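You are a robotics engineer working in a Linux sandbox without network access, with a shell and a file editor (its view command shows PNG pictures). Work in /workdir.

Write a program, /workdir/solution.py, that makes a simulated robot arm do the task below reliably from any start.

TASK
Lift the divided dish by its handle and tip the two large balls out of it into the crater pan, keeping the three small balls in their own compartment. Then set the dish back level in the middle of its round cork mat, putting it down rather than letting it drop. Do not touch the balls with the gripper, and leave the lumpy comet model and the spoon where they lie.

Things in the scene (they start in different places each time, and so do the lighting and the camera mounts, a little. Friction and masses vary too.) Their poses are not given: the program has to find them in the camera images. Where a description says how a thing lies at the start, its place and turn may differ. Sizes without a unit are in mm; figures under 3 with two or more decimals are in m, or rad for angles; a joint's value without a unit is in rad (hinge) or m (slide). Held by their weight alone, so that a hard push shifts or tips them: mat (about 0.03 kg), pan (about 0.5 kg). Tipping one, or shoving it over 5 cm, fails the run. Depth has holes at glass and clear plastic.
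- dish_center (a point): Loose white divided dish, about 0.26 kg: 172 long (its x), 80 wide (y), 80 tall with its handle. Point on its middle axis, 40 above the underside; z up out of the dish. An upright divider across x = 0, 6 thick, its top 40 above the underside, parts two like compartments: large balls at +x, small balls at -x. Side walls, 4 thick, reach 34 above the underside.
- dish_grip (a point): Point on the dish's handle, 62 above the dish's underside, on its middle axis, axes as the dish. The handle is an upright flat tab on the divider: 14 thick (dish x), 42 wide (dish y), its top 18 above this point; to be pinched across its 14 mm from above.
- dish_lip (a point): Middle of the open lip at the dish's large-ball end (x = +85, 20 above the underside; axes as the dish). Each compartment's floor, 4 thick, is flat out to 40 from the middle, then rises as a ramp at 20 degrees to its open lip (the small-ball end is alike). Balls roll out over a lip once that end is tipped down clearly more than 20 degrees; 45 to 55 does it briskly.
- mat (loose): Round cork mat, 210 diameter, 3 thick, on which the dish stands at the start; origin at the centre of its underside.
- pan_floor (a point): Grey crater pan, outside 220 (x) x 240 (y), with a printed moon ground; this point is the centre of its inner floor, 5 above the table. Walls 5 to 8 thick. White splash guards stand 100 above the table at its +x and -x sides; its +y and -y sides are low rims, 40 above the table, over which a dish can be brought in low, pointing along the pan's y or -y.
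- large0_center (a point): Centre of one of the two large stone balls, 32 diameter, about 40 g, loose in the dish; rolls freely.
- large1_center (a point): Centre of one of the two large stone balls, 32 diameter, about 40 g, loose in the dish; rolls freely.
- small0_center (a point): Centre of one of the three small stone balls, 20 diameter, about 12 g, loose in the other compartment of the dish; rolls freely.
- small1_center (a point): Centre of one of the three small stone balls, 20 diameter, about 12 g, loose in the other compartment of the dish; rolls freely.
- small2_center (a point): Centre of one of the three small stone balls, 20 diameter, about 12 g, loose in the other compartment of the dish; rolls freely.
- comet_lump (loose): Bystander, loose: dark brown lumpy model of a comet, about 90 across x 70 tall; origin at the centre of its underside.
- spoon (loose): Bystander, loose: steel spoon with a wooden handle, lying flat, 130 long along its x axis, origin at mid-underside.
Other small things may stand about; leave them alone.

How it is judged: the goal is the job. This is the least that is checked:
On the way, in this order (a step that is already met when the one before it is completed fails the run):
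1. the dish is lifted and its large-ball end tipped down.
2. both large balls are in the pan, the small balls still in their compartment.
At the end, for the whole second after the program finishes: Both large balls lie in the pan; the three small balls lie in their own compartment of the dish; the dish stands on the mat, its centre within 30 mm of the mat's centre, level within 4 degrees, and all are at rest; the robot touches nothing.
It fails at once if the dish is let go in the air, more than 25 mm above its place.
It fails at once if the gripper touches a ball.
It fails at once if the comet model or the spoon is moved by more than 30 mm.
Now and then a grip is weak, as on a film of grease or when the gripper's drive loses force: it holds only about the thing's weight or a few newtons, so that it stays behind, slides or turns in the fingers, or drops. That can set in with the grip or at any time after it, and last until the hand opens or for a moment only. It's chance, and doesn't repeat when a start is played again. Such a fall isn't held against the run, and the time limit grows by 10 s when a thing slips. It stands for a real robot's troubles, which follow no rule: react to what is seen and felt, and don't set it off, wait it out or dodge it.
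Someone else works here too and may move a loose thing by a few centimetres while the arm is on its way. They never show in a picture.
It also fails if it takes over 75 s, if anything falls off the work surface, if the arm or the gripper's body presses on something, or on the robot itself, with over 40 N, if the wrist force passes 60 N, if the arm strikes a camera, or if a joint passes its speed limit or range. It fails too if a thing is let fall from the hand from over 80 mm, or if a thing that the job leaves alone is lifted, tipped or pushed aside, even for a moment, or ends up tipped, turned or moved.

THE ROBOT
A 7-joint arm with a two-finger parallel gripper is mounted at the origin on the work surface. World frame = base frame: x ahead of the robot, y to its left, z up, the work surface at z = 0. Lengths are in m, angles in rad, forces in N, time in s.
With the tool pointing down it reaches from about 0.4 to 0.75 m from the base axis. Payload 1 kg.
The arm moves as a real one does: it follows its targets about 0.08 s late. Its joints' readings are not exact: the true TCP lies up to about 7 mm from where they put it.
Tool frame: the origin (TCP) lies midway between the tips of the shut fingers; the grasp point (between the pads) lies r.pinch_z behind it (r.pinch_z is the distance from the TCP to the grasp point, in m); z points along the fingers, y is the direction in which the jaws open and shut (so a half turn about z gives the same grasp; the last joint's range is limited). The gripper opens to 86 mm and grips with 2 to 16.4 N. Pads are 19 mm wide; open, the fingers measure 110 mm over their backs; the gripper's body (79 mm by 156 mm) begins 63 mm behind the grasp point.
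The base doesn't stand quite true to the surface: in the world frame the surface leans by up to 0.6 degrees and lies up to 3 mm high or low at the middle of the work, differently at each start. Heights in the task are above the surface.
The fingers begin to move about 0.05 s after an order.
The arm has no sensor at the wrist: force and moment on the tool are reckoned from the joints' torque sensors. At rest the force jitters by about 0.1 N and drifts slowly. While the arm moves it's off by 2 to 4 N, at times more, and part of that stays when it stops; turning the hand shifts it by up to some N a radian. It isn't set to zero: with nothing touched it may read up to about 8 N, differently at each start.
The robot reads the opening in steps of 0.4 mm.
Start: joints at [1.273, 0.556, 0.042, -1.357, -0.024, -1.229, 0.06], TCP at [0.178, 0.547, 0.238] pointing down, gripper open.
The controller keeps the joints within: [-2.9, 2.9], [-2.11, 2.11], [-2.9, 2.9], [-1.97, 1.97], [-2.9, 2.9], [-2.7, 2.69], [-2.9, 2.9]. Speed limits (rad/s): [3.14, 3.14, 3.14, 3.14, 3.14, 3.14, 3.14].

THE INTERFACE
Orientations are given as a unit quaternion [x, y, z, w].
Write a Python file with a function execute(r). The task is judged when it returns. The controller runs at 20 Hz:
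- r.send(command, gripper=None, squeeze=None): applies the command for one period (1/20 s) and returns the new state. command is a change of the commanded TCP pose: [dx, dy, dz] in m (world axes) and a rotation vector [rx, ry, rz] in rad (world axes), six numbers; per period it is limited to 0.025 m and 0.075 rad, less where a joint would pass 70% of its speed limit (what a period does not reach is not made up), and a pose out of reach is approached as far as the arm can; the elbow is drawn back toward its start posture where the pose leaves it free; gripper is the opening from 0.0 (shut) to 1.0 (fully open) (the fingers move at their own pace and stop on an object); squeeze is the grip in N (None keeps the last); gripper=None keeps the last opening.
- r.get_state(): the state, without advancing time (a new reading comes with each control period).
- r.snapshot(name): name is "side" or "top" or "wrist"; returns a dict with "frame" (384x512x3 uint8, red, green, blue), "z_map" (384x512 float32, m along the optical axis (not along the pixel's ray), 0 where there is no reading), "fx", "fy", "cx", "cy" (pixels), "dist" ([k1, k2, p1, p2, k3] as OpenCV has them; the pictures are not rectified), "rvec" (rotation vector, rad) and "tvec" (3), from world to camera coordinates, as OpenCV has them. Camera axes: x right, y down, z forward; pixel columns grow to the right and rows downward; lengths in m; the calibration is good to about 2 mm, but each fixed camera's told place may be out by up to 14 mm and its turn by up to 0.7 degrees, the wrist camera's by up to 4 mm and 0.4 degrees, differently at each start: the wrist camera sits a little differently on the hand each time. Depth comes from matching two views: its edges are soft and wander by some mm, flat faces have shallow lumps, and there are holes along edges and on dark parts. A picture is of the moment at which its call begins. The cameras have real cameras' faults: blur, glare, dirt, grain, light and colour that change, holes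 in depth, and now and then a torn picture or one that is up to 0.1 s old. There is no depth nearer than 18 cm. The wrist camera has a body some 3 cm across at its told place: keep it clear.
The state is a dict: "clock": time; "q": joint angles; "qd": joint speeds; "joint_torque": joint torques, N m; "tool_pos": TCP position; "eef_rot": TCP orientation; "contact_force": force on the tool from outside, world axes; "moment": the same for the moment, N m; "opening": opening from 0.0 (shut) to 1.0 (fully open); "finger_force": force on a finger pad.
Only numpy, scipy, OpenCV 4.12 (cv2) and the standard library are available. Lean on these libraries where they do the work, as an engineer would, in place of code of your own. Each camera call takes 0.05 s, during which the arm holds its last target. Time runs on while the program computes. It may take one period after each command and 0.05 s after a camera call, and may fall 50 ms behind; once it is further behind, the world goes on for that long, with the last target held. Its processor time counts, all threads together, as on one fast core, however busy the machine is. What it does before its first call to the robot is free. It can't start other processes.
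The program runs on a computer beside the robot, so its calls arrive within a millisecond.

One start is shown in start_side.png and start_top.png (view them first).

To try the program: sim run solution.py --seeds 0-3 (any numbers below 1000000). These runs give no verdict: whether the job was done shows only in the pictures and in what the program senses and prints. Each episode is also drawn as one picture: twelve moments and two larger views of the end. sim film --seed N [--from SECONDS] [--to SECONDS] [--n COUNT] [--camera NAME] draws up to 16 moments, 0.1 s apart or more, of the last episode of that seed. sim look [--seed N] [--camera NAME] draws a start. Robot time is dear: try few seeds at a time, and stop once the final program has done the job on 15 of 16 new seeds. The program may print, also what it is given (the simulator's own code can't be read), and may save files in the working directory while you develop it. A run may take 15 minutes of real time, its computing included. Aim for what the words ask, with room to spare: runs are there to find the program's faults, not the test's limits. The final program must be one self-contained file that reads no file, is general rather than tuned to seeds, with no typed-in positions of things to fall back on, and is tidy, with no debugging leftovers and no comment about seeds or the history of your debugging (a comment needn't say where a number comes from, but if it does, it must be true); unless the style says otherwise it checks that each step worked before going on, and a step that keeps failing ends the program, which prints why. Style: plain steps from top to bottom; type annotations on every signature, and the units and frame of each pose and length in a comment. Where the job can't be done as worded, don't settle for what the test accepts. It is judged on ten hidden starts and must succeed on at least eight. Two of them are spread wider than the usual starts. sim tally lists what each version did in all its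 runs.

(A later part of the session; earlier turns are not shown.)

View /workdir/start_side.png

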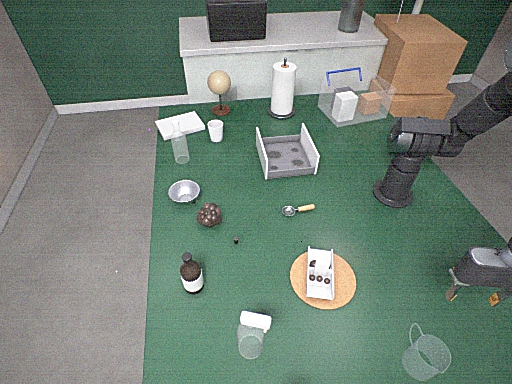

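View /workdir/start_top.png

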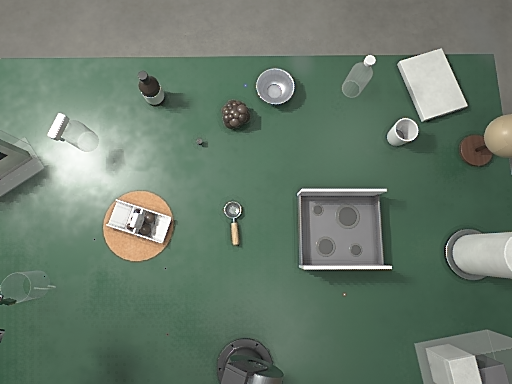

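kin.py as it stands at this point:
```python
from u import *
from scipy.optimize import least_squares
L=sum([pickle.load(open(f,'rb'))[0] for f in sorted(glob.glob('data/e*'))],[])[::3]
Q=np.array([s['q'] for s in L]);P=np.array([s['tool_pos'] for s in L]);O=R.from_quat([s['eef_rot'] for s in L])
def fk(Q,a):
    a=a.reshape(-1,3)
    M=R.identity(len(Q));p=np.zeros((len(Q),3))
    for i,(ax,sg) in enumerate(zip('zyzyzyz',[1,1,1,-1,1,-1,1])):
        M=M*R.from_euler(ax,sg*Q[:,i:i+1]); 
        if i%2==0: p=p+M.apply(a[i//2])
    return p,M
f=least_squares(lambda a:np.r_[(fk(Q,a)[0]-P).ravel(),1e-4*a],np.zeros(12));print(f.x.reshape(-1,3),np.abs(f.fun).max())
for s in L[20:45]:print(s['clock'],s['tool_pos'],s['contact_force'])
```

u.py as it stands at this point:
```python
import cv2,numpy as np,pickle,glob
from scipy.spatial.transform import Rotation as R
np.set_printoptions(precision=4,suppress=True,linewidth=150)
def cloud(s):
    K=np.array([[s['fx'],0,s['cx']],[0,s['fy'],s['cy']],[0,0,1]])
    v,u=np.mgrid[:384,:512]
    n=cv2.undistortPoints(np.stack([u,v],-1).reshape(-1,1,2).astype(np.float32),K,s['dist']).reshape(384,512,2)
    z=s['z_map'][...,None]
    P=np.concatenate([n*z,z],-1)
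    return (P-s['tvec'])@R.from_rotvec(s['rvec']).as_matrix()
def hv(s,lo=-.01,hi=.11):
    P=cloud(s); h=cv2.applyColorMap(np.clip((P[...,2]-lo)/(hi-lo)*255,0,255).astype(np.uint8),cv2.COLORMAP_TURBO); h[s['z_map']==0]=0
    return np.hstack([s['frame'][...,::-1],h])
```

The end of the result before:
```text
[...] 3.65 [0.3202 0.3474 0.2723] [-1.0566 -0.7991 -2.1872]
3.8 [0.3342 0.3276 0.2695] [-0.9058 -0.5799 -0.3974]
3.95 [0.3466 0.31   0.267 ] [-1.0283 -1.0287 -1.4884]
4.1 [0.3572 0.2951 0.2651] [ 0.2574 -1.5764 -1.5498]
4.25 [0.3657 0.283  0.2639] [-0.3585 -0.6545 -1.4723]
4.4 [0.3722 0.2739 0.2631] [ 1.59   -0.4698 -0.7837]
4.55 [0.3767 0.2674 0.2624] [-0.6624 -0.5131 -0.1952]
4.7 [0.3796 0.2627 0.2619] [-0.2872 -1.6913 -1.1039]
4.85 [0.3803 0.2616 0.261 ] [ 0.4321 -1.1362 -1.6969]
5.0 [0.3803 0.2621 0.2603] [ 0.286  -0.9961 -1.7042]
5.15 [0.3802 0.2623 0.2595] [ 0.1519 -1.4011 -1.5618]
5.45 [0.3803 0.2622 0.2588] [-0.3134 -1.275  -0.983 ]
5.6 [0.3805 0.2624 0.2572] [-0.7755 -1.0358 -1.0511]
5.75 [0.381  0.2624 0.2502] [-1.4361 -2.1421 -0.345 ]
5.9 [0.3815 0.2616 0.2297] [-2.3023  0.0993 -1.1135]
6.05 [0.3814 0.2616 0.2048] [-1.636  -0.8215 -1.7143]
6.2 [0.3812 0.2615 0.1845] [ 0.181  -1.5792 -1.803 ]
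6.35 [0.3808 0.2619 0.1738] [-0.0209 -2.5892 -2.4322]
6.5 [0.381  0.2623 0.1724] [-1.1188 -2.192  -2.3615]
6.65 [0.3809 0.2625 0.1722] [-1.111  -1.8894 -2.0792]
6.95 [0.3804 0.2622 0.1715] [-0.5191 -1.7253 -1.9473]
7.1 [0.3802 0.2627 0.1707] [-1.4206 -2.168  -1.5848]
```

```bash
cd /workdir; cat > solution.py <<'E'
"""Tip the two large balls from the divided dish into the pan and put the dish back on its mat.

Lengths are in m, angles in rad, forces in N and times in s. A pose is a 4x4 matrix that takes
an object's own coordinates to the world frame, unless its comment names another frame.
The dish and the pan have their origins at the centres of their undersides.
"""
from dataclasses import dataclass
from functools import cache
from itertools import product
from typing import Any, Callable, Iterable

import cv2
import numpy as np
from scipy import ndimage
from scipy.optimize import least_squares
from scipy.spatial.transform import Rotation

Array = np.ndarray
Shape = Callable[[Array], Array]  # points in an object's frame (m) -> distance to its surface (m)

# Dish (m, dish frame).
DISH_HALF_LENGTH = 0.086
DISH_HALF_WIDTH = 0.040
DISH_FLOOR = 0.004
RAMP_START = 0.040
RAMP_ANGLE = np.radians(20)
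GRIP_HEIGHT = 0.061
HANDLE_THICKNESS = 0.014
LARGE_RADIUS = 0.016
SMALL_RADIUS = 0.010

# Pan (m, pan frame) and mat (m).
PAN_HALF_X = 0.110
PAN_HALF_Y = 0.120
PAN_FLOOR = 0.005
PAN_RIM = 0.040
PAN_GUARD = 0.100
MAT_RADIUS = 0.105

# Robot.
PERIOD = 0.05                              # s
FULL_OPENING = 0.086                       # m between the pads
APPROACH_OPENING = 0.050                   # m between the pads on the way to the handle
SQUEEZE = 16.4                             # N
WRIST_OFFSET = 0.309                       # m from the TCP back to the wrist's centre
SHOULDER = np.array([0.0, 0.0, 0.282])     # m, world
WRIST_REACH = (0.47, 0.77)                 # m from the shoulder, clear of the elbow's limits
EASY_TWIST = 2.5                           # rad of the last joint, clear of its limit

# The job.
SURVEY_HEIGHT = 0.29                       # m, world z of the TCP for an overall look
HOVER = 0.048                              # m from the grasp back along the fingers: tips clear the handle
CLEARANCE = 0.018                          # m between the carried dish and what is under it
SIDE_MARGIN = 0.018                        # m between the carried dish and what is beside it
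POUR_TILT = np.radians(48)
POUR_REACH = 0.015                         # m from the pan's centre on to the dish's low edge
TIME_LIMIT = 75.0                          # s
ATTEMPTS = 5

# Plan-view grid over the work area (m, world x and y).
CELL = 0.004
GRID_ORIGIN = np.array([0.16, -0.62])
GRID_SHAPE = (190, 310)


class StepFailed(Exception):
    """A step kept failing; the program ends."""


class GripLost(Exception):
    """The dish has moved in the fingers or left them."""


# ---------------------------------------------------------------- geometry

def make_pose(position: Iterable[float], rotvec: Iterable[float] = (0, 0, 0)) -> Array:
    """Pose from a position (m) and a rotation vector (rad), both in the parent frame."""
    pose = np.eye(4)
    pose[:3, :3] = cv2.Rodrigues(np.array(rotvec, float))[0]
    pose[:3, 3] = position
    return pose


def level_pose(position: Iterable[float], yaw: float) -> Array:
    """Upright pose at a position (m, world), turned by yaw (rad) about world z."""
    return make_pose(position, (0, 0, yaw))


def raised(pose: Array, rise: float) -> Array:
    """The pose moved up by rise (m, world z)."""
    return make_pose((0, 0, rise)) @ pose


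def to_local(pose: Array, points: Array) -> Array:
    """Points (m) from the pose's parent frame to its own."""
    return (points - pose[:3, 3]) @ pose[:3, :3]


def to_parent(pose: Array, points: Array) -> Array:
    """Points (m) from the pose's own frame to its parent's."""
    return points @ pose[:3, :3].T + pose[:3, 3]


def difference(start: Array, end: Array) -> Array:
    """Shift (m) and rotation vector (rad) from one pose to another, in their parent's axes."""
    turn = Rotation.from_matrix(end[:3, :3] @ start[:3, :3].T).as_rotvec()
    return np.r_[end[:3, 3] - start[:3, 3], turn]


def apart(first: Array, second: Array) -> tuple[float, float]:
    """Distance (m) and angle (rad) between two poses."""
    step = difference(first, second)
    return float(np.linalg.norm(step[:3])), float(np.linalg.norm(step[3:]))


def wrap(angle: float) -> float:
    """The angle (rad) brought into [-pi, pi)."""
    return (angle + np.pi) % (2 * np.pi) - np.pi


def yaw_of(pose: Array) -> float:
    """Heading (rad) of the pose's x axis about world z."""
    return float(np.arctan2(pose[1, 0], pose[0, 0]))


def tilt_of(pose: Array) -> float:
    """Angle (rad) between the pose's z axis and world z."""
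    return float(np.arccos(np.clip(pose[2, 2], -1, 1)))


def bearing(point: Array) -> float:
    """Direction (rad) of a world point as seen from the robot's base."""
    return float(np.arctan2(point[1], point[0]))


def ease(share: Array) -> Array:
    """Smooth rise from 0 to 1 as share goes from 0 to 1."""
    return 0.5 - 0.5 * np.cos(np.pi * np.clip(share, 0, 1))


def box_distance(points: Array, centre: tuple, half_size: tuple) -> Array:
    """Signed distance (m) from points to a box; all in m, in one frame."""
    beyond = np.abs(points - centre) - half_size
    return np.linalg.norm(np.maximum(beyond, 0), axis=1) + np.minimum(beyond.max(axis=1), 0)


RAMP = make_pose((RAMP_START, 0, DISH_FLOOR), (0, -RAMP_ANGLE, 0))  # foot of the +x ramp, dish frame


def dish_shape(points: Array) -> Array:
    """Signed distance (m) from points (m, dish frame) to the dish."""
    folded = np.c_[np.abs(points[:, :2]), points[:, 2]]
    return np.minimum.reduce([
        box_distance(folded, (0, 0.038, 0.017), (DISH_HALF_LENGTH, 0.002, 0.017)),      # side walls
        box_distance(folded, (0, 0, -0.002), (RAMP_START, 0.036, 0.006)),               # floor
        box_distance(to_local(RAMP, folded), (0.024, 0, -0.004), (0.024, 0.036, 0.004)),  # ramps
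        box_distance(folded, (0, 0, 0.020), (0.003, 0.036, 0.020)),                     # divider
        box_distance(folded, (0, 0, 0.060), (0.007, 0.021, 0.020)),                     # handle
    ])


def pan_shape(points: Array) -> Array:
    """Signed distance (m) from points (m, pan frame) to the pan."""
    folded = np.c_[np.abs(points[:, :2]), points[:, 2]]
    return np.minimum.reduce([
        box_distance(folded, (0, 0, -PAN_FLOOR), (PAN_HALF_X, PAN_HALF_Y, 2 * PAN_FLOOR)),
        box_distance(folded, (PAN_HALF_X - 0.004, 0, 0), (0.004, PAN_HALF_Y, PAN_GUARD)),
        box_distance(folded, (0, PAN_HALF_Y - 0.003, 0), (PAN_HALF_X, 0.003, PAN_RIM)),
    ])


def pan_heights(points: Array, wall: float) -> Array:
    """Height (m) of the pan over points (m, pan frame), with its walls drawn wall (m) thick."""
    x, y = np.abs(points[..., 0]), np.abs(points[..., 1])
    heights = np.where(x > PAN_HALF_X - wall, PAN_GUARD, np.where(y > PAN_HALF_Y - wall, PAN_RIM, PAN_FLOOR))
    return heights * ((x <= PAN_HALF_X) & (y <= PAN_HALF_Y))


def cell_of(points: Array) -> tuple[Array, Array]:
    """Grid row and column of points (m, world); those outside fall on the border."""
    index = np.rint((points[..., :2] - GRID_ORIGIN) / CELL).astype(int)
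    return np.clip(index[..., 0], 0, GRID_SHAPE[0] - 1), np.clip(index[..., 1], 0, GRID_SHAPE[1] - 1)


def patch(half_x: float, half_y: float, spacing: float) -> Array:
    """Rows and columns of points (m) that cover a rectangle about the origin at z = 0."""
    axes = [np.linspace(-half, half, int(round(2 * half / spacing)) + 1) for half in (half_x, half_y)]
    return np.stack(np.meshgrid(*axes, [0.0], indexing="ij"), axis=-1)[:, :, 0]


GRID_POINTS = np.dstack([np.indices(GRID_SHAPE).transpose(1, 2, 0) * CELL + GRID_ORIGIN,
                         np.zeros(GRID_SHAPE)])                                   # m, world
FOOTPRINT = patch(DISH_HALF_LENGTH, DISH_HALF_WIDTH, 0.02).reshape(-1, 3)         # m, dish frame


# ---------------------------------------------------------------- seeing

@dataclass
class View:
    """The pixels of one picture that have depth."""
    points: Array    # m, world
    colours: Array   # red, green, blue
    heights: Array   # m above the table
    table: Array     # the table's plane: world z = table @ (x, y, 1)


@cache
def pixel_rays(lens: tuple, size: tuple, stride: int) -> Array:
    """Ray (camera frame, z = 1) through every stride-th pixel; lens is fx, fy, cx, cy, distortion."""
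    matrix = np.array([[lens[0], 0, lens[2]], [0, lens[1], lens[3]], [0, 0, 1]])
    rows, columns = np.mgrid[:size[0]:stride, :size[1]:stride]
    pixels = np.dstack([columns, rows]).reshape(-1, 1, 2).astype(float)
    flat = cv2.undistortPoints(pixels, matrix, np.array(lens[4:])).reshape(-1, 2)
    return np.c_[flat, np.ones(len(flat))]


def camera_points(shot: dict, stride: int) -> tuple[Array, Array]:
    """Points (m, camera frame) and colours of the pixels that have depth."""
    lens = (shot["fx"], shot["fy"], shot["cx"], shot["cy"], *shot["dist"])
    depth = shot["z_map"][::stride, ::stride].ravel()
    colours = cv2.blur(shot["frame"], (3, 3))[::stride, ::stride].reshape(-1, 3)
    seen = depth > 0
    return pixel_rays(lens, shot["z_map"].shape, stride)[seen] * depth[seen, None], colours[seen].astype(float)


def camera_pose(shot: dict) -> Array:
    """The camera's pose as told with the picture."""
    return np.linalg.inv(make_pose(shot["tvec"], shot["rvec"]))


def thinned(points: Array, count: int) -> Array:
    """At most count of the points, spread through the list."""
    return points[np.linspace(0, len(points) - 1, min(count, len(points))).astype(int)]


def is_cork(colours: Array) -> Array:
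    """Which colours are the orange of cork."""
    red, green, blue = (colours / (colours.sum(axis=1, keepdims=True) + 1)).T
    return (red - green > 0.015) & (red - blue > 0.05)


def look(r: Any, camera: str) -> View:
    """Take a picture of the work area and find the table in it."""
    shot = r.snapshot(camera)
    points, colours = camera_points(shot, 2 if camera == "wrist" else 1)
    points = to_parent(camera_pose(shot), points)
    within = (points[:, :2] > GRID_ORIGIN) & (points[:, :2] < GRID_POINTS[-1, -1, :2])
    keep = within.all(axis=1) & (points[:, 2] > -0.05)
    points, colours = points[keep], colours[keep]
    low = thinned(points[(points[:, 2] < 0.035) & ~is_cork(colours)], 1500)
    table = np.zeros(3)
    if len(low) > 100:
        plan = np.c_[low[:, :2], np.ones(len(low))]
        table = least_squares(lambda plane: plan @ plane - low[:, 2], [0, 0, np.percentile(low[:, 2], 30)],
                              jac=lambda plane: plan.copy(), loss="cauchy", f_scale=0.002).x
    return View(points, colours, points[:, 2] - points[:, :2] @ table[:2] - table[2], table)


def table_z(view: View, point: Array) -> float:
    """World z (m) of the table under a point (m, world)."""
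    return float(view.table @ (point[0], point[1], 1))


def height_map(view: View) -> Array:
    """Greatest height (m above the table) seen in each grid cell; NaN where nothing was seen."""
    heights = np.full(GRID_SHAPE, -np.inf)
    np.maximum.at(heights, cell_of(view.points), view.heights)
    return np.where(np.isfinite(heights), heights, np.nan)


def fit(shape: Shape, points: Array, guess: Array, scales: tuple, steps: int = 12) -> Array:
    """Move the pose guess until the shape lies on the points (m, in the pose's parent frame).

    Points much farther from the shape than the current one of scales (m) have little say.
    """
    def misfit(change: Array) -> Array:
        distances = shape(to_local(guess @ make_pose(change[:3], change[3:] * 10), points))
        return np.r_[distances, 0.3 * change]  # what the points leave open stays as guessed

    change = np.zeros(6)
    for scale in scales:
        change = least_squares(misfit, change, loss="cauchy", f_scale=scale, x_scale=0.01,
                               max_nfev=steps, ftol=1e-3).x
    return guess @ make_pose(change[:3], change[3:] * 10)


def support(shape: Shape, points: Array, pose: Array, tolerance: float) -> float:
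    """Share of the points (m, parent frame) within tolerance (m) of the shape at this pose."""
    return float(np.mean(np.abs(shape(to_local(pose, points))) < tolerance)) if len(points) else 0.0


def find_mat(view: View) -> Array | None:
    """Centre of the mat's top (m, world): where a disc covers most cork and least bare table."""
    flat = np.abs(view.heights) < 0.009
    cork = flat & is_cork(view.colours)
    bare = flat & (view.colours[:, 1] > view.colours[:, 0] * 1.1)
    votes = np.zeros(GRID_SHAPE, np.float32)
    votes[cell_of(view.points[bare])] = -1
    votes[cell_of(view.points[cork])] += 1
    radii = np.linalg.norm(patch(0.12, 0.12, CELL), axis=-1)
    disc = np.clip((MAT_RADIUS - radii) / CELL + 0.5, 0, 1).astype(np.float32)
    score = cv2.filter2D(votes, -1, disc, borderType=cv2.BORDER_CONSTANT)
    if score.max() < 0.1 * disc.sum():
        return None
    centre = GRID_POINTS[np.unravel_index(score.argmax(), GRID_SHAPE)][:2]
    on_mat = cork & (np.linalg.norm(view.points[:, :2] - centre, axis=1) < MAT_RADIUS)
    return np.r_[centre, table_z(view, centre) + np.median(view.heights[on_mat])]


def search_pan(view: View) -> Array:
    """Rough pose of the pan, from matching its outline against the whole height map."""
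    heights = np.nan_to_num(height_map(view))
    heights = cv2.GaussianBlur(np.clip(heights, 0, PAN_GUARD).astype(np.float32), (0, 0), 1.5)
    window = patch(0.16, 0.16, CELL)
    best_score, best = -np.inf, np.eye(4)
    for yaw in np.radians(np.arange(-90, 90, 5)):
        local = to_local(level_pose((0, 0, 0), yaw), window)
        outline = cv2.GaussianBlur(pan_heights(local, 0.008).astype(np.float32), (0, 0), 1.5)
        inside = (np.abs(local[..., 0]) < PAN_HALF_X + 0.015) & (np.abs(local[..., 1]) < PAN_HALF_Y + 0.015)
        kernel = ((outline - outline[inside].mean()) * inside).astype(np.float32)
        score = cv2.filter2D(heights, -1, kernel, borderType=cv2.BORDER_CONSTANT)
        if score.max() > best_score:
            centre = GRID_POINTS[np.unravel_index(score.argmax(), GRID_SHAPE)]
            best_score, best = score.max(), level_pose((*centre[:2], table_z(view, centre)), yaw)
    return best


def find_pan(view: View, guess: Array) -> Array | None:
    """Pose of the pan, if it is within a few centimetres of the pose guess."""
    guess = level_pose((*guess[:2, 3], table_z(view, guess[:3, 3])), yaw_of(guess))
    pose = guess
    for margin, scales in ((0.06, (0.02, 0.008)), (0.012, (0.004,))):
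        local = np.abs(to_local(pose, view.points))
        near = (local[:, 0] < PAN_HALF_X + margin) & (local[:, 1] < PAN_HALF_Y + margin)
        walls = thinned(view.points[near & (view.heights > 0.02) & (view.heights < PAN_GUARD + 0.015)], 700)
        floor = thinned(view.points[(local[:, :2] < 0.06).all(axis=1) & (view.heights < 0.012)], 300)
        if len(walls) < 200:
            return None
        pose = fit(pan_shape, np.r_[walls, floor], pose, scales)
    if support(pan_shape, walls, pose, 0.008) < 0.6 or tilt_of(pose) > 0.1:
        return None
    return level_pose(pose[:3, 3], yaw_of(guess) + wrap(yaw_of(pose) - yaw_of(guess)))


def near_dish(pose: Array, points: Array, margin: float) -> Array:
    """Which points (m, parent frame) lie over the dish's underside, give or take margin (m)."""
    local = to_local(pose, points)
    return ((np.abs(local[:, 0]) < DISH_HALF_LENGTH + margin) & (np.abs(local[:, 1]) < DISH_HALF_WIDTH + margin)
            & (local[:, 2] > 0.002 - margin / 3) & (local[:, 2] < 0.08 + margin))


def standing_points(view: View, pan: Array) -> Array:
    """Points (m, world) of whatever stands on the table, the mat or the pan."""
    points = view.points[(view.heights > 0.0055) & (view.heights < 0.15) & ~is_cork(view.colours)]
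    return points[pan_shape(to_local(pan, points)) > 0.005]


def refine_dish(points: Array, guess: Array) -> Array | None:
    """Pose of the dish, if it lies among the points (m, world) close to the pose guess."""
    close = thinned(points[near_dish(guess, points, 0.008)], 1200)
    if len(close) < 300:
        return None
    pose = fit(dish_shape, close, guess, (0.003, 0.0015))
    return pose if support(dish_shape, close, pose, 0.003) > 0.6 else None


def search_dish(view: View, pan: Array, around: Array) -> Array | None:
    """Pose of the dish somewhere near the point around (m, world); its two ends are not told apart."""
    points = standing_points(view, pan)
    points = thinned(points[np.linalg.norm(points[:, :2] - around[:2], axis=1) < 0.18], 6000)
    if len(points) < 300:
        return None
    filled = np.zeros(GRID_SHAPE, np.float32)
    filled[cell_of(points)] = 1
    window = patch(0.1, 0.1, CELL).reshape(-1, 3)
    starts = []
    for yaw in np.radians(np.arange(0, 180, 10)):
        outline = near_dish(level_pose((0, 0, -0.01), yaw), window, 0.0).astype(np.float32)
        score = cv2.filter2D(filled, -1, outline.reshape(int(np.sqrt(len(window))), -1))
        centre = GRID_POINTS[np.unravel_index(score.argmax(), GRID_SHAPE)]
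        starts.append((score.max(), level_pose((*centre[:2], table_z(view, centre) + 0.003), yaw)))
    poses = []
    for _, start in sorted(starts, key=lambda scored: -scored[0])[:3]:
        close = np.abs(to_local(start, points)[:, :2]) < (DISH_HALF_LENGTH + 0.01, DISH_HALF_WIDTH + 0.01)
        poses.append(fit(dish_shape, thinned(points[close.all(axis=1)], 400), start, (0.01, 0.003)))
    return refine_dish(points, max(poses, key=lambda pose: support(dish_shape, points, pose, 0.003)))


def count_balls(view: View, frame: Array, corners: tuple, floor: float, radius: float) -> int:
    """Number of balls of this radius (m) on the floor z = floor (m) between two (x, y) corners (m) of frame."""
    local = to_local(frame, view.points)
    inside = ((local[:, :2] > corners[0]) & (local[:, :2] < corners[1])).all(axis=1)
    tops = local[inside & (np.abs(local[:, 2] - floor - 2 * radius + 0.001) < 0.004), :2]
    count = 0
    while len(tops):
        neighbours = np.linalg.norm(tops[:, None] - tops, axis=2) < 0.6 * radius
        centre = tops[neighbours.sum(axis=1).argmax()]
        on_ball = np.linalg.norm(tops - centre, axis=1) < 1.1 * radius
        if cv2.contourArea(cv2.convexHull(tops[on_ball].astype(np.float32) * 1000)) < 0.5 * (1000 * radius) ** 2:
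            break
        count, tops = count + 1, tops[~on_ball]
    return count


def large_balls_in_dish(view: View, dish: Array) -> int:
    """Number of large balls in the +x compartment of the dish."""
    return count_balls(view, dish, ((0.012, -0.028), (0.060, 0.028)), DISH_FLOOR, LARGE_RADIUS)


def small_balls_in_dish(view: View, dish: Array) -> int:
    """Number of small balls in the -x compartment of the dish."""
    return count_balls(view, dish, ((-0.055, -0.031), (-0.008, 0.031)), DISH_FLOOR, SMALL_RADIUS)


def large_balls_in_pan(view: View, pan: Array) -> int:
    """Number of large balls on the floor of the pan."""
    return count_balls(view, pan, ((-0.094, -0.106), (0.094, 0.106)), PAN_FLOOR, LARGE_RADIUS)


# ---------------------------------------------------------------- the arm

class Arm:
    """Moves the TCP along paths and, while the dish is held, watches the grip."""

    def __init__(self, r: Any) -> None:
        self.r = r
        self.target = self.tcp()                  # commanded TCP pose
        self.mount = np.linalg.inv(self.target) @ camera_pose(r.snapshot("wrist"))  # wrist camera, tool frame
        self.held: Array | None = None            # the dish's pose in the tool frame when it was gripped

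    def tcp(self) -> Array:
        """Measured TCP pose."""
        state = self.r.get_state()
        return make_pose(state["tool_pos"], Rotation.from_quat(state["eef_rot"]).as_rotvec())

    def gap(self) -> float:
        """Distance (m) between the pads."""
        return self.r.get_state()["opening"] * FULL_OPENING

    def force(self) -> Array:
        """Force on the tool (N, world axes), with the sensor's drifting offset."""
        return np.array(self.r.get_state()["contact_force"])

    def step(self, pose: Array) -> None:
        """Command a TCP pose for one period."""
        self.r.send(difference(self.target, pose))
        self.target = pose

    def wait(self, duration: float) -> None:
        """Hold still for duration (s)."""
        for _ in range(round(duration / PERIOD)):
            self.step(self.target)

    def set_gap(self, gap: float) -> None:
        """Order the pads to gap (m)."""
        self.r.send(np.zeros(6), gripper=gap / FULL_OPENING, squeeze=SQUEEZE)

    def settle(self) -> None:
        """Let the arm come to rest; where it fell short of its target, go on from where it is."""
        self.wait(0.25)
        distance, angle = apart(self.target, self.tcp())
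        if distance > 0.006 or angle > 0.03:
            self.wait(0.2)
            self.target = self.tcp()

    def timed(self, path: list[Array], speed: float, turn_rate: float) -> list[Array]:
        """One TCP pose per period from the target through path, peaking at speed (m/s) and turn_rate (rad/s)."""
        poses = np.array([self.target, *path])
        turns = Rotation.from_matrix(poses[:, :3, :3])
        spans = np.hypot(np.linalg.norm(np.diff(poses[:, :3, 3], axis=0), axis=1) / speed,
                         (turns[1:] * turns[:-1].inv()).magnitude() / turn_rate)
        knots = np.r_[0, np.cumsum(spans + 1e-6)]
        count = int(np.ceil(max(knots[-1] * np.pi / 2, np.sqrt(knots[-1])) / PERIOD)) + 1
        times = np.minimum(ease(np.arange(1, count + 1) / count) * knots[-1], knots[-1])
        positions = make_interp_spline(knots, poses[:, :3, 3], k=1)(times)
        return [make_pose(*pair) for pair in zip(positions, Slerp(knots, turns)(times).as_rotvec())]

    def move(self, path: list[Array], speed: float, turn_rate: float) -> None:
        """Follow TCP poses at up to speed (m/s) and turn_rate (rad/s)."""
        for tick, pose in enumerate(self.timed(path, speed, turn_rate)):
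            self.step(pose)
            if self.held is not None:
                self.feel_grip()
                if tick % 5 == 4:
                    self.see_grip()

    def swing(self, goal: Array) -> None:
        """Move the empty hand to the TCP pose goal on an arc about the base, within the last joint's range."""
        start = self.target
        ends = [(np.hypot(*pose[:2, 3]), bearing(pose[:3, 3]), pose[2, 3], twist(pose)) for pose in (start, goal)]
        leans = [Rotation.from_matrix(hand_down((0, 0, 0), yaw_of(pose))[:3, :3].T @ pose[:3, :3]).as_rotvec()
                 for pose in (start, goal)]
        path = [hand_down((radius * np.cos(angle), radius * np.sin(angle), z), angle + turn)
                @ make_pose((0, 0, 0), lean)
                for (radius, angle, z, turn), lean in zip(np.linspace(*ends, 20), np.linspace(*leans, 20))]
        self.move(path, 0.42, 1.35)
        self.settle()

    def feel(self, goal: Array, speed: float, limit: float) -> bool:
        """Go straight to the TCP pose goal at speed (m/s); stop and say so if pushed up by limit (N)."""
        free = self.force()[2]
        for pose in self.timed([goal], speed, 0.5) + [goal] * 3:
            self.step(pose)
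            if self.force()[2] - free > limit:
                self.step(self.tcp())
                return True
        return False

    def dish_in_hand(self, guess: Array) -> Array | None:
        """The dish's pose in the tool frame, if the wrist camera sees it close to guess (tool frame)."""
        points = to_parent(self.mount, camera_points(self.r.snapshot("wrist"), 5)[0])
        close = thinned(points[near_dish(guess, points, 0.004)], 400)
        if len(close) < 100:
            return None
        pose = fit(dish_shape, close, guess, (0.002,), steps=5)
        print("hand", round(self.r.get_state()["clock"], 2), len(close), np.round(difference(guess, pose) * 1000, 1), round(support(dish_shape, close, pose, 0.003), 2), round(self.gap() * 1000, 1), round(self.r.get_state()["finger_force"], 1))
        return pose if support(dish_shape, close, pose, 0.003) > 0.5 else None

    def feel_grip(self) -> None:
        """Raise GripLost unless the pads still press on the handle."""
        if self.gap() < HANDLE_THICKNESS - 0.004:
            raise GripLost("the fingers are empty")

    def see_grip(self) -> None:
        """Raise GripLost if two pictures running show the dish out of its place in the hand."""
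        self.dish_in_hand(self.held)


def hand_down(position: Iterable[float], yaw: float) -> Array:
    """TCP pose at position (m, world), fingers down, tool x heading along yaw (rad)."""
    return level_pose(position, yaw) @ make_pose((0, 0, 0), (np.pi, 0, 0))


def wrist_centre(tcp: Array) -> Array:
    """Centre of the wrist (m, world) for a TCP pose."""
    return tcp[:3, 3] - WRIST_OFFSET * tcp[:3, 2]


def twist(tcp: Array) -> float:
    """Turn (rad) of tool x away from pointing straight out: about what the last joint has to give."""
    return wrap(yaw_of(tcp) - bearing(wrist_centre(tcp)))


def strain(poses: list[Array]) -> float:
    """How awkward a run of TCP poses is for the arm: 0 is easy, 1 is about at a joint's limit."""
    reach = np.array([np.linalg.norm(wrist_centre(pose) - SHOULDER) for pose in poses])
    twists = np.abs(np.unwrap([twist(pose) for pose in poses]))
    return float(max(0, (WRIST_REACH[0] - reach.min()) / 0.04, (reach.max() - WRIST_REACH[1]) / 0.03,
                     (twists.max() - EASY_TWIST) / 0.35))


# ---------------------------------------------------------------- planning

@dataclass
class Scene:
    """What is known of the things on the table."""
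    pan: Array            # pose
    mat: Array            # m, world: centre of its top
    dish: Array           # pose, as last seen
    top_error: Array      # m, world x and y: add to what the top camera sees to agree with the wrist camera
    clutter: Array        # grid of heights (m above the table) of everything but dish, mat and pan
    table: Array          # the table's plane: world z = table @ (x, y, 1)
    poured: bool = False


def grasps(pinch: float) -> list[Array]:
    """The two TCP poses (dish frame) that pinch the handle; pinch (m) is the grasp point's set-back."""
    return [hand_down((0, 0, GRIP_HEIGHT - pinch), yaw) for yaw in (np.pi / 2, -np.pi / 2)]


def pour_path(pan: Array, side: int, tilt: float) -> list[Array]:
    """Dish poses from level over the low rim to tipped by tilt (rad), pointing along side * pan y."""
    angles = np.linspace(0, tilt, 25)
    to_rim = PAN_HALF_Y - 0.008 + POUR_REACH
    lowest = PAN_FLOOR + 0.012
    edge_heights = lowest + np.maximum(PAN_RIM + CLEARANCE - lowest - 0.6 * to_rim * np.tan(angles), 0)
    edge_heights[1:] = ndimage.uniform_filter1d(edge_heights, 5, mode="nearest")[1:]
    heading = pan @ level_pose((0, 0, 0), side * np.pi / 2)
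    return [heading @ make_pose((POUR_REACH, 0, height), (0, angle, 0)) @ make_pose((-DISH_HALF_LENGTH, 0, 0))
            for angle, height in zip(angles, edge_heights)]


def pour_strain(scene: Scene, grasp: Array, side: int) -> float:
    """Strain of pouring along side * pan y with the TCP at grasp (dish frame), preferring an untwisted wrist."""
    poses = [dish @ grasp for dish in pour_path(scene.pan, side, POUR_TILT)[::6]]
    return strain(poses) + 0.03 * abs(twist(poses[0]))


def choose_grasp(scene: Scene, pinch: float) -> Array:
    """The grasp (TCP pose, dish frame) that is easiest both here and for what is left to do."""
    def cost(grasp: Array) -> float:
        tcp = scene.dish @ grasp
        here = max(0, (abs(twist(tcp)) - EASY_TWIST) / 0.25) + 0.03 * abs(twist(tcp))
        return here + (0 if scene.poured else min(pour_strain(scene, grasp, side) for side in (1, -1)))

    return min(grasps(pinch), key=cost)


def obstacles(scene: Scene) -> Array:
    """Grid of heights (m above the table) of the clutter and the pan, widened by the side margin."""
    heights = np.maximum(scene.clutter, pan_heights(to_local(scene.pan, GRID_POINTS), 0.008))
    size = 2 * round(SIDE_MARGIN / CELL + 0.01) + 1
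    return cv2.dilate(heights, cv2.getStructuringElement(cv2.MORPH_ELLIPSE, (size, size)))


def under_dish(heights: Array, places: Array, yaws: Array) -> Array:
    """Greatest of the grid's heights (m) under the dish at each place (m, world x and y) and yaw (rad)."""
    spots = (places @ (1, 1j))[:, None] + np.exp(1j * yaws)[:, None] * (FOOTPRINT[:, :2] @ (1, 1j))
    return heights[cell_of(np.dstack([spots.real, spots.imag]))].max(axis=1)


def carry_path(scene: Scene, start: Array, grasp: Array, place: Array, yaws: Iterable[float]) -> list[Array]:
    """Level dish poses from above the pose start to above place (m, world x and y) at one of yaws (rad).

    Of many curves it takes one that is short, within reach and passes over the least, so that the
    dish stays low and away from the things that are to be left alone.
    """
    heights = obstacles(scene)
    share = np.linspace(0, 1, 48)
    origin, line = start[:2, 3], place - start[:2, 3]
    across = np.array([-line[1], line[0]]) / max(np.linalg.norm(line), 0.1)
    bends = np.linspace(-0.21, 0.21, 7)                                   # m, to the left of the line
    timings = ((0, 0, 1), (0, 0, 0.5), (0.3, 0, 0.4), (0, 0.4, 0.8))      # travel from; turn from, to
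    best_cost, best = np.inf, None
    for yaw in yaws:
        end = level_pose((*place, 0), yaw)
        turn = twist(end @ grasp) - twist(start @ grasp) + bearing(place) - bearing(origin)
        turn += wrap(yaw - yaw_of(start) - turn)
        end_cost = 0.02 * abs(turn) + max(0, abs(twist(end @ grasp)) - EASY_TWIST) * 3
        for first, second, (leave, turn_from, turn_to) in product(bends, bends, timings):
            t = np.clip((share - leave) / (1 - leave), 0, 1)[:, None]
            places = origin + t * line + 3 * t * (1 - t) * ((1 - t) * first + t * second) * across
            headings = yaw_of(start) + turn * ease((share - turn_from) / (turn_to - turn_from))
            below = under_dish(heights, places, headings)
            radii = np.linalg.norm(places, axis=1)
            cost = (end_cost + np.linalg.norm(np.diff(places, axis=0), axis=1).sum() + 6 * below.max()
                    + 6 * below.mean() + np.mean(below > 0)
                    + 30 * np.mean(np.maximum(0.45 - radii, 0) + np.maximum(radii - 0.72, 0)))
            if cost < best_cost:
                best_cost, best = cost, (places, headings, below)
    places, headings, below = best
    rise = ndimage.uniform_filter1d(ndimage.maximum_filter1d(below, 11), 9, mode="nearest") + CLEARANCE + 0.004
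    return [level_pose((*spot, scene.table @ (*spot, 1) + height), heading)
            for spot, heading, height in zip(places, headings, rise)]


# ---------------------------------------------------------------- steps

def keep_trying(what: str, attempt: Callable[[], Any]) -> Any:
    """The first result of attempt that is not None; a spoilt picture is thus simply taken again."""
    for _ in range(4):
        result = attempt()
        if result is not None:
            return result
    raise StepFailed(f"could not find {what}")


def survey_pose(point: Array, height: float) -> Array:
    """TCP pose at height (m, world z) from which the wrist camera looks down on a point (m, world)."""
    radius = np.clip(np.hypot(*point[:2]), 0.40, 0.67)
    return hand_down((radius * np.cos(bearing(point)), radius * np.sin(bearing(point)), height), bearing(point))


def clutter_map(view: View, pan: Array, mat: Array, shift: Array) -> Array:
    """Grid of heights (m) of what the view shows besides the pan and the mat, moved by shift (m, world x, y)."""
    heights = np.nan_to_num(height_map(view)).astype(np.float32)
    standing = cv2.blur(heights, (3, 3)) > 0.006
    local = np.abs(to_local(pan, GRID_POINTS))
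    standing &= (local[..., 0] > PAN_HALF_X + 0.016) | (local[..., 1] > PAN_HALF_Y + 0.016)
    standing &= np.linalg.norm(GRID_POINTS[..., :2] - mat[:2], axis=-1) > MAT_RADIUS + 0.006
    return ndimage.shift(np.where(standing, heights, 0.0), shift / CELL, order=0)


def survey(r: Any, arm: Arm) -> Scene:
    """Find pan and mat with the top camera, then measure them and the dish with the wrist camera."""
    def from_above() -> tuple | None:
        view = look(r, "top")
        found = find_pan(view, search_pan(view)), find_mat(view)
        return None if any(item is None for item in found) else (view, *found)

    top, top_pan, top_mat = keep_trying("the pan and the mat from above", from_above)
    arm.move([raised(arm.target, 0.04)], 0.3, 1.0)
    arm.swing(survey_pose(top_pan[:3, 3], SURVEY_HEIGHT + 0.03))
    pan = keep_trying("the pan from close by", lambda: find_pan(look(r, "wrist"), top_pan))
    arm.swing(survey_pose(top_mat, SURVEY_HEIGHT))
    mat = keep_trying("the mat from close by", lambda: find_mat(look(r, "wrist")))

    # The top camera's error shows on the pan, unless someone has moved that meanwhile.
    pan_now = find_pan(look(r, "top"), top_pan)
    pan_moved = pan_now is not None and apart(pan_now, top_pan)[0] > 0.008
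    top_error = (mat - top_mat if pan_moved else pan[:3, 3] - top_pan[:3, 3])[:2]

    # The table's plane, through its height at the pan and under the mat.
    line = mat[:2] - pan[:2, 3]
    slope = (mat[2] - 0.003 - pan[2, 3]) * line / (line @ line)
    scene = Scene(pan, mat, level_pose(mat, 0), top_error, clutter_map(top, top_pan, top_mat, top_error),
                  np.r_[slope, pan[2, 3] - slope @ pan[:2, 3]])
    print("survey", pan[:3, 3].round(3), round(yaw_of(pan), 2), mat.round(3), top_error.round(3), (mat - top_mat).round(3))

    def with_large_end() -> Array | None:
        view = look(r, "wrist")
        dish = search_dish(view, scene.pan, mat)
        if dish is None:
            return None
        ends = [dish, dish @ level_pose((0, 0, 0), np.pi)]
        counts = [large_balls_in_dish(view, end) for end in ends]
        print("counts", counts)
        return ends[int(np.argmax(counts))] if counts[0] != counts[1] else None

    scene.dish = keep_trying("the dish and its large balls", with_large_end)
    return scene


def update_dish(r: Any, scene: Scene) -> View:
    """Measure the dish anew with the wrist camera; returns the view that showed it."""
    def attempt() -> tuple | None:
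        view = look(r, "wrist")
        dish = search_dish(view, scene.pan, scene.dish[:3, 3])
        return None if dish is None else (view, dish)

    view, dish = keep_trying("the dish", attempt)
    same_way = dish[:2, 0] @ scene.dish[:2, 0] > 0
    scene.dish = dish if same_way else dish @ level_pose((0, 0, 0), np.pi)
    print("dish", round(r.get_state()["clock"], 2), scene.dish[:3, 3].round(4), round(yaw_of(scene.dish), 3), round(tilt_of(scene.dish), 3))
    return view


def update_pan(r: Any, scene: Scene) -> None:
    """Follow the pan with the top camera if someone has moved it."""
    shift = make_pose((*scene.top_error, 0))
    seen = find_pan(look(r, "top"), np.linalg.inv(shift) @ scene.pan)
    if seen is not None:
        seen = level_pose((*(seen[:2, 3] + scene.top_error), scene.pan[2, 3]), yaw_of(seen))
        distance, angle = apart(seen, scene.pan)
        print("pan", distance, angle)
        if distance > 0.008 or angle > 0.05:
            scene.pan = seen


def pick_up(r: Any, arm: Arm, scene: Scene) -> None:
    """Pinch the handle, looking again at each stage in case the dish has been moved."""
    grasp = choose_grasp(scene, r.pinch_z)
    back = make_pose((0, 0, -HOVER))
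    arm.set_gap(APPROACH_OPENING)
    arm.swing(raised(scene.dish @ grasp @ back, 0.04))
    for _ in range(6):
        update_dish(r, scene)
        distance, angle = apart(arm.tcp(), scene.dish @ grasp @ back)
        if distance > 0.006 or angle > 0.04:
            arm.swing(scene.dish @ grasp @ back)
            continue
        blocked = arm.feel(scene.dish @ grasp, 0.09, 10.0)
        seen = None if blocked else arm.dish_in_hand(np.linalg.inv(arm.tcp()) @ scene.dish)
        print("at grasp", r.get_state()["q"].round(2), (difference(arm.tcp(), scene.dish @ grasp) * 1000).round(1))
        if seen is not None and apart(seen, np.linalg.inv(grasp))[0] < 0.007:
            arm.set_gap(0.0)
            arm.wait(0.7)
            if abs(arm.gap() - HANDLE_THICKNESS) < 0.004:
                arm.held = arm.dish_in_hand(seen)
            if arm.held is not None:
                return
            arm.set_gap(APPROACH_OPENING)
            arm.wait(0.5)
        arm.move([arm.target @ back], 0.15, 1.0)
        arm.settle()
    raise StepFailed("could not get hold of the handle")


def carry(arm: Arm, scene: Scene, place: Array, yaws: Iterable[float]) -> None:
    """Lift the dish and carry it level to above place (m, world x and y) at one of yaws (rad)."""
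    grasp = np.linalg.inv(arm.held)
    start = arm.target @ arm.held
    path = carry_path(scene, start, grasp, place, yaws)
    print("carry", [round(p[2, 3], 3) for p in path[::4]])
    arm.move([path[0] @ grasp], 0.08, 0.4)
    arm.move([dish @ grasp for dish in path], 0.20, 1.0)


def pour(r: Any, arm: Arm, scene: Scene) -> None:
    """Bring the dish over the pan, tip the large balls out and level it again."""
    grasp = np.linalg.inv(arm.held)
    update_pan(r, scene)
    side = min((1, -1), key=lambda way: pour_strain(scene, grasp, way))
    path = pour_path(scene.pan, side, POUR_TILT)
    print("side", side, pour_strain(scene, grasp, side))
    carry(arm, scene, path[0][:2, 3], [yaw_of(path[0])])
    arm.move([dish @ grasp for dish in path], 0.10, 0.5)
    arm.wait(0.6)
    print("tilted", r.get_state()["q"].round(2), (difference(arm.tcp(), arm.target) * 1000).round(1))
    arm.move([raised(dish, 0.025 * min(1, 0.2 * k)) @ grasp for k, dish in enumerate(path[::-1])], 0.15, 0.6)
    arm.settle()
    scene.poured = True


def set_down(r: Any, arm: Arm, scene: Scene) -> None:
    """Carry the dish to the mat, lower it until the mat bears it and let go."""
    heading = yaw_of(arm.target @ arm.held)
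    carry(arm, scene, scene.mat[:2], heading + np.radians([0, -30, 30, -60, 60]))
    arm.settle()
    print("mat", scene.mat, find_mat(look(r, "wrist")))
    goal = level_pose(scene.mat, yaw_of(arm.target @ arm.held)) @ np.linalg.inv(arm.held)
    arm.move([raised(goal, 0.007)], 0.08, 0.4)
    arm.wait(0.2)
    print("touch", arm.feel(raised(goal, -0.004), 0.015, 3.0), (difference(goal, arm.tcp()) * 1000).round(1))
    scene.dish, arm.held = arm.tcp() @ arm.held, None
    arm.set_gap(APPROACH_OPENING)
    arm.wait(0.5)
    arm.move([raised(arm.target, 0.16)], 0.25, 1.0)
    arm.settle()


def execute(r: Any) -> None:
    """Do the job, and print how it ended."""
    arm = Arm(r)
    scene = survey(r, arm)
    pick_up(r, arm, scene)
    pour(r, arm, scene)
    set_down(r, arm, scene)
    view = update_dish(r, scene)
    print(scene.dish[:3, 3] - find_mat(view), small_balls_in_dish(view, scene.dish), large_balls_in_dish(view, scene.dish))
    arm.move([raised(arm.target, 0.06)], 0.3, 1.0)
    arm.swing(survey_pose(scene.pan[:3, 3], SURVEY_HEIGHT + 0.03))
    print(large_balls_in_pan(look(r, "wrist"), scene.pan))
E
sed -i 's/^from scipy.optimize import least_squares/from scipy.interpolate import make_interp_spline\nfrom scipy.optimize import least_squares/; s/^from scipy.spatial.transform import Rotation/from scipy.spatial.transform import Rotation, Slerp/' solution.py
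cat > off.py <<'E'
from u import *
import solution as S,time
class Fake:
    def __init__(s,d): s.d=d
    def snapshot(s,n): return s.d[n]
for f in sorted(glob.glob('data/e*')):
    D=pickle.load(open(f,'rb'))[1]
    t=time.time();v=S.look(Fake(D[0]),'top');t1=time.time();g=S.search_pan(v);t2=time.time();p=S.find_pan(v,g);t3=time.time();m=S.find_mat(v)
    print('top',g[:3,3],p[:3,3],S.yaw_of(p),m,t1-t,t2-t1,t3-t2,time.time()-t3)
    for i in (1,2,3):
        q=S.find_pan(S.look(Fake(D[i]),'top'),p); print('  pan again',None if q is None else S.apart(q,p))
        v=S.look(Fake(D[i]),'wrist');t=time.time();d=S.search_dish(v,p,m);t=time.time()-t
        d2=d@S.level_pose((0,0,0),np.pi)
        print(' ',S.find_mat(v),d[:3,3],S.yaw_of(d),S.tilt_of(d),t,[(S.large_balls_in_dish(v,e),S.small_balls_in_dish(v,e)) for e in (d,d2)])
    v=S.look(Fake(D[4]),'wrist');q=S.find_pan(v,p);print(q[:3,3],S.yaw_of(q),S.large_balls_in_pan(v,q))
E
python3 off.py
```

```text
top [ 0.52   -0.216   0.0061] [ 0.5209 -0.2129  0.0065] -0.3061314346779719 [0.38   0.296  0.0133] 0.04816031455993652 0.08812069892883301 0.03772234916687012 0.010004997253417969
  pan again (0.0010551218764376338, 0.0005830828349630558)
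  [0.356  0.288  0.0019] [0.3627 0.2903 0.0017] 2.6506821505439846 0.006071691054239673 0.14959931373596191 [(0, 1), (2, 2)]
  pan again (0.000962939127653158, 0.0025931172066648235)
  [0.356  0.288  0.0019] [0.3632 0.2908 0.0018] 2.652965999597197 0.005330351393152504 0.1539473533630371 [(0, 1), (2, 1)]
  pan again (0.0006223805883965847, 0.001774288425672032)
  [0.36   0.288  0.0021] [0.3656 0.2912 0.002 ] 2.6532362649781014 0.0046789229236360854 0.14884710311889648 [(0, 2), (2, 3)]
[ 0.5093 -0.212  -0.004 ] -0.31378670355148436 0
top [ 0.452   0.22   -0.0049] [ 0.4501  0.2196 -0.0047] -0.06223748718838049 [ 0.512  -0.164  -0.0067] 0.01956653594970703 0.09007620811462402 0.028812170028686523 0.010243415832519531
  pan again (0.0004389205221629464, 0.0026763484733653975)
  [ 0.516  -0.176   0.0009] [ 0.5005 -0.1736  0.0013] 2.453986316459077 0.017577188605764987 0.1513214111328125 [(0, 1), (2, 3)]
  pan again (0.0007673201311544899, 0.004622550954396688)
  [ 0.516  -0.176   0.0012] [ 0.501  -0.1741  0.0015] 2.4566011695698986 0.02013237013936065 0.16017770767211914 [(0, 2), (2, 1)]
  pan again (0.0011814182812691114, 0.0014950179335744254)
  [ 0.516  -0.176   0.0015] [ 0.5008 -0.1762  0.0017] 2.4584524684676596 0.014347073292002849 0.19335317611694336 [(0, 2), (2, 2)]
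[ 0.4486  0.1997 -0.0001] -0.05675194644933564 0
```

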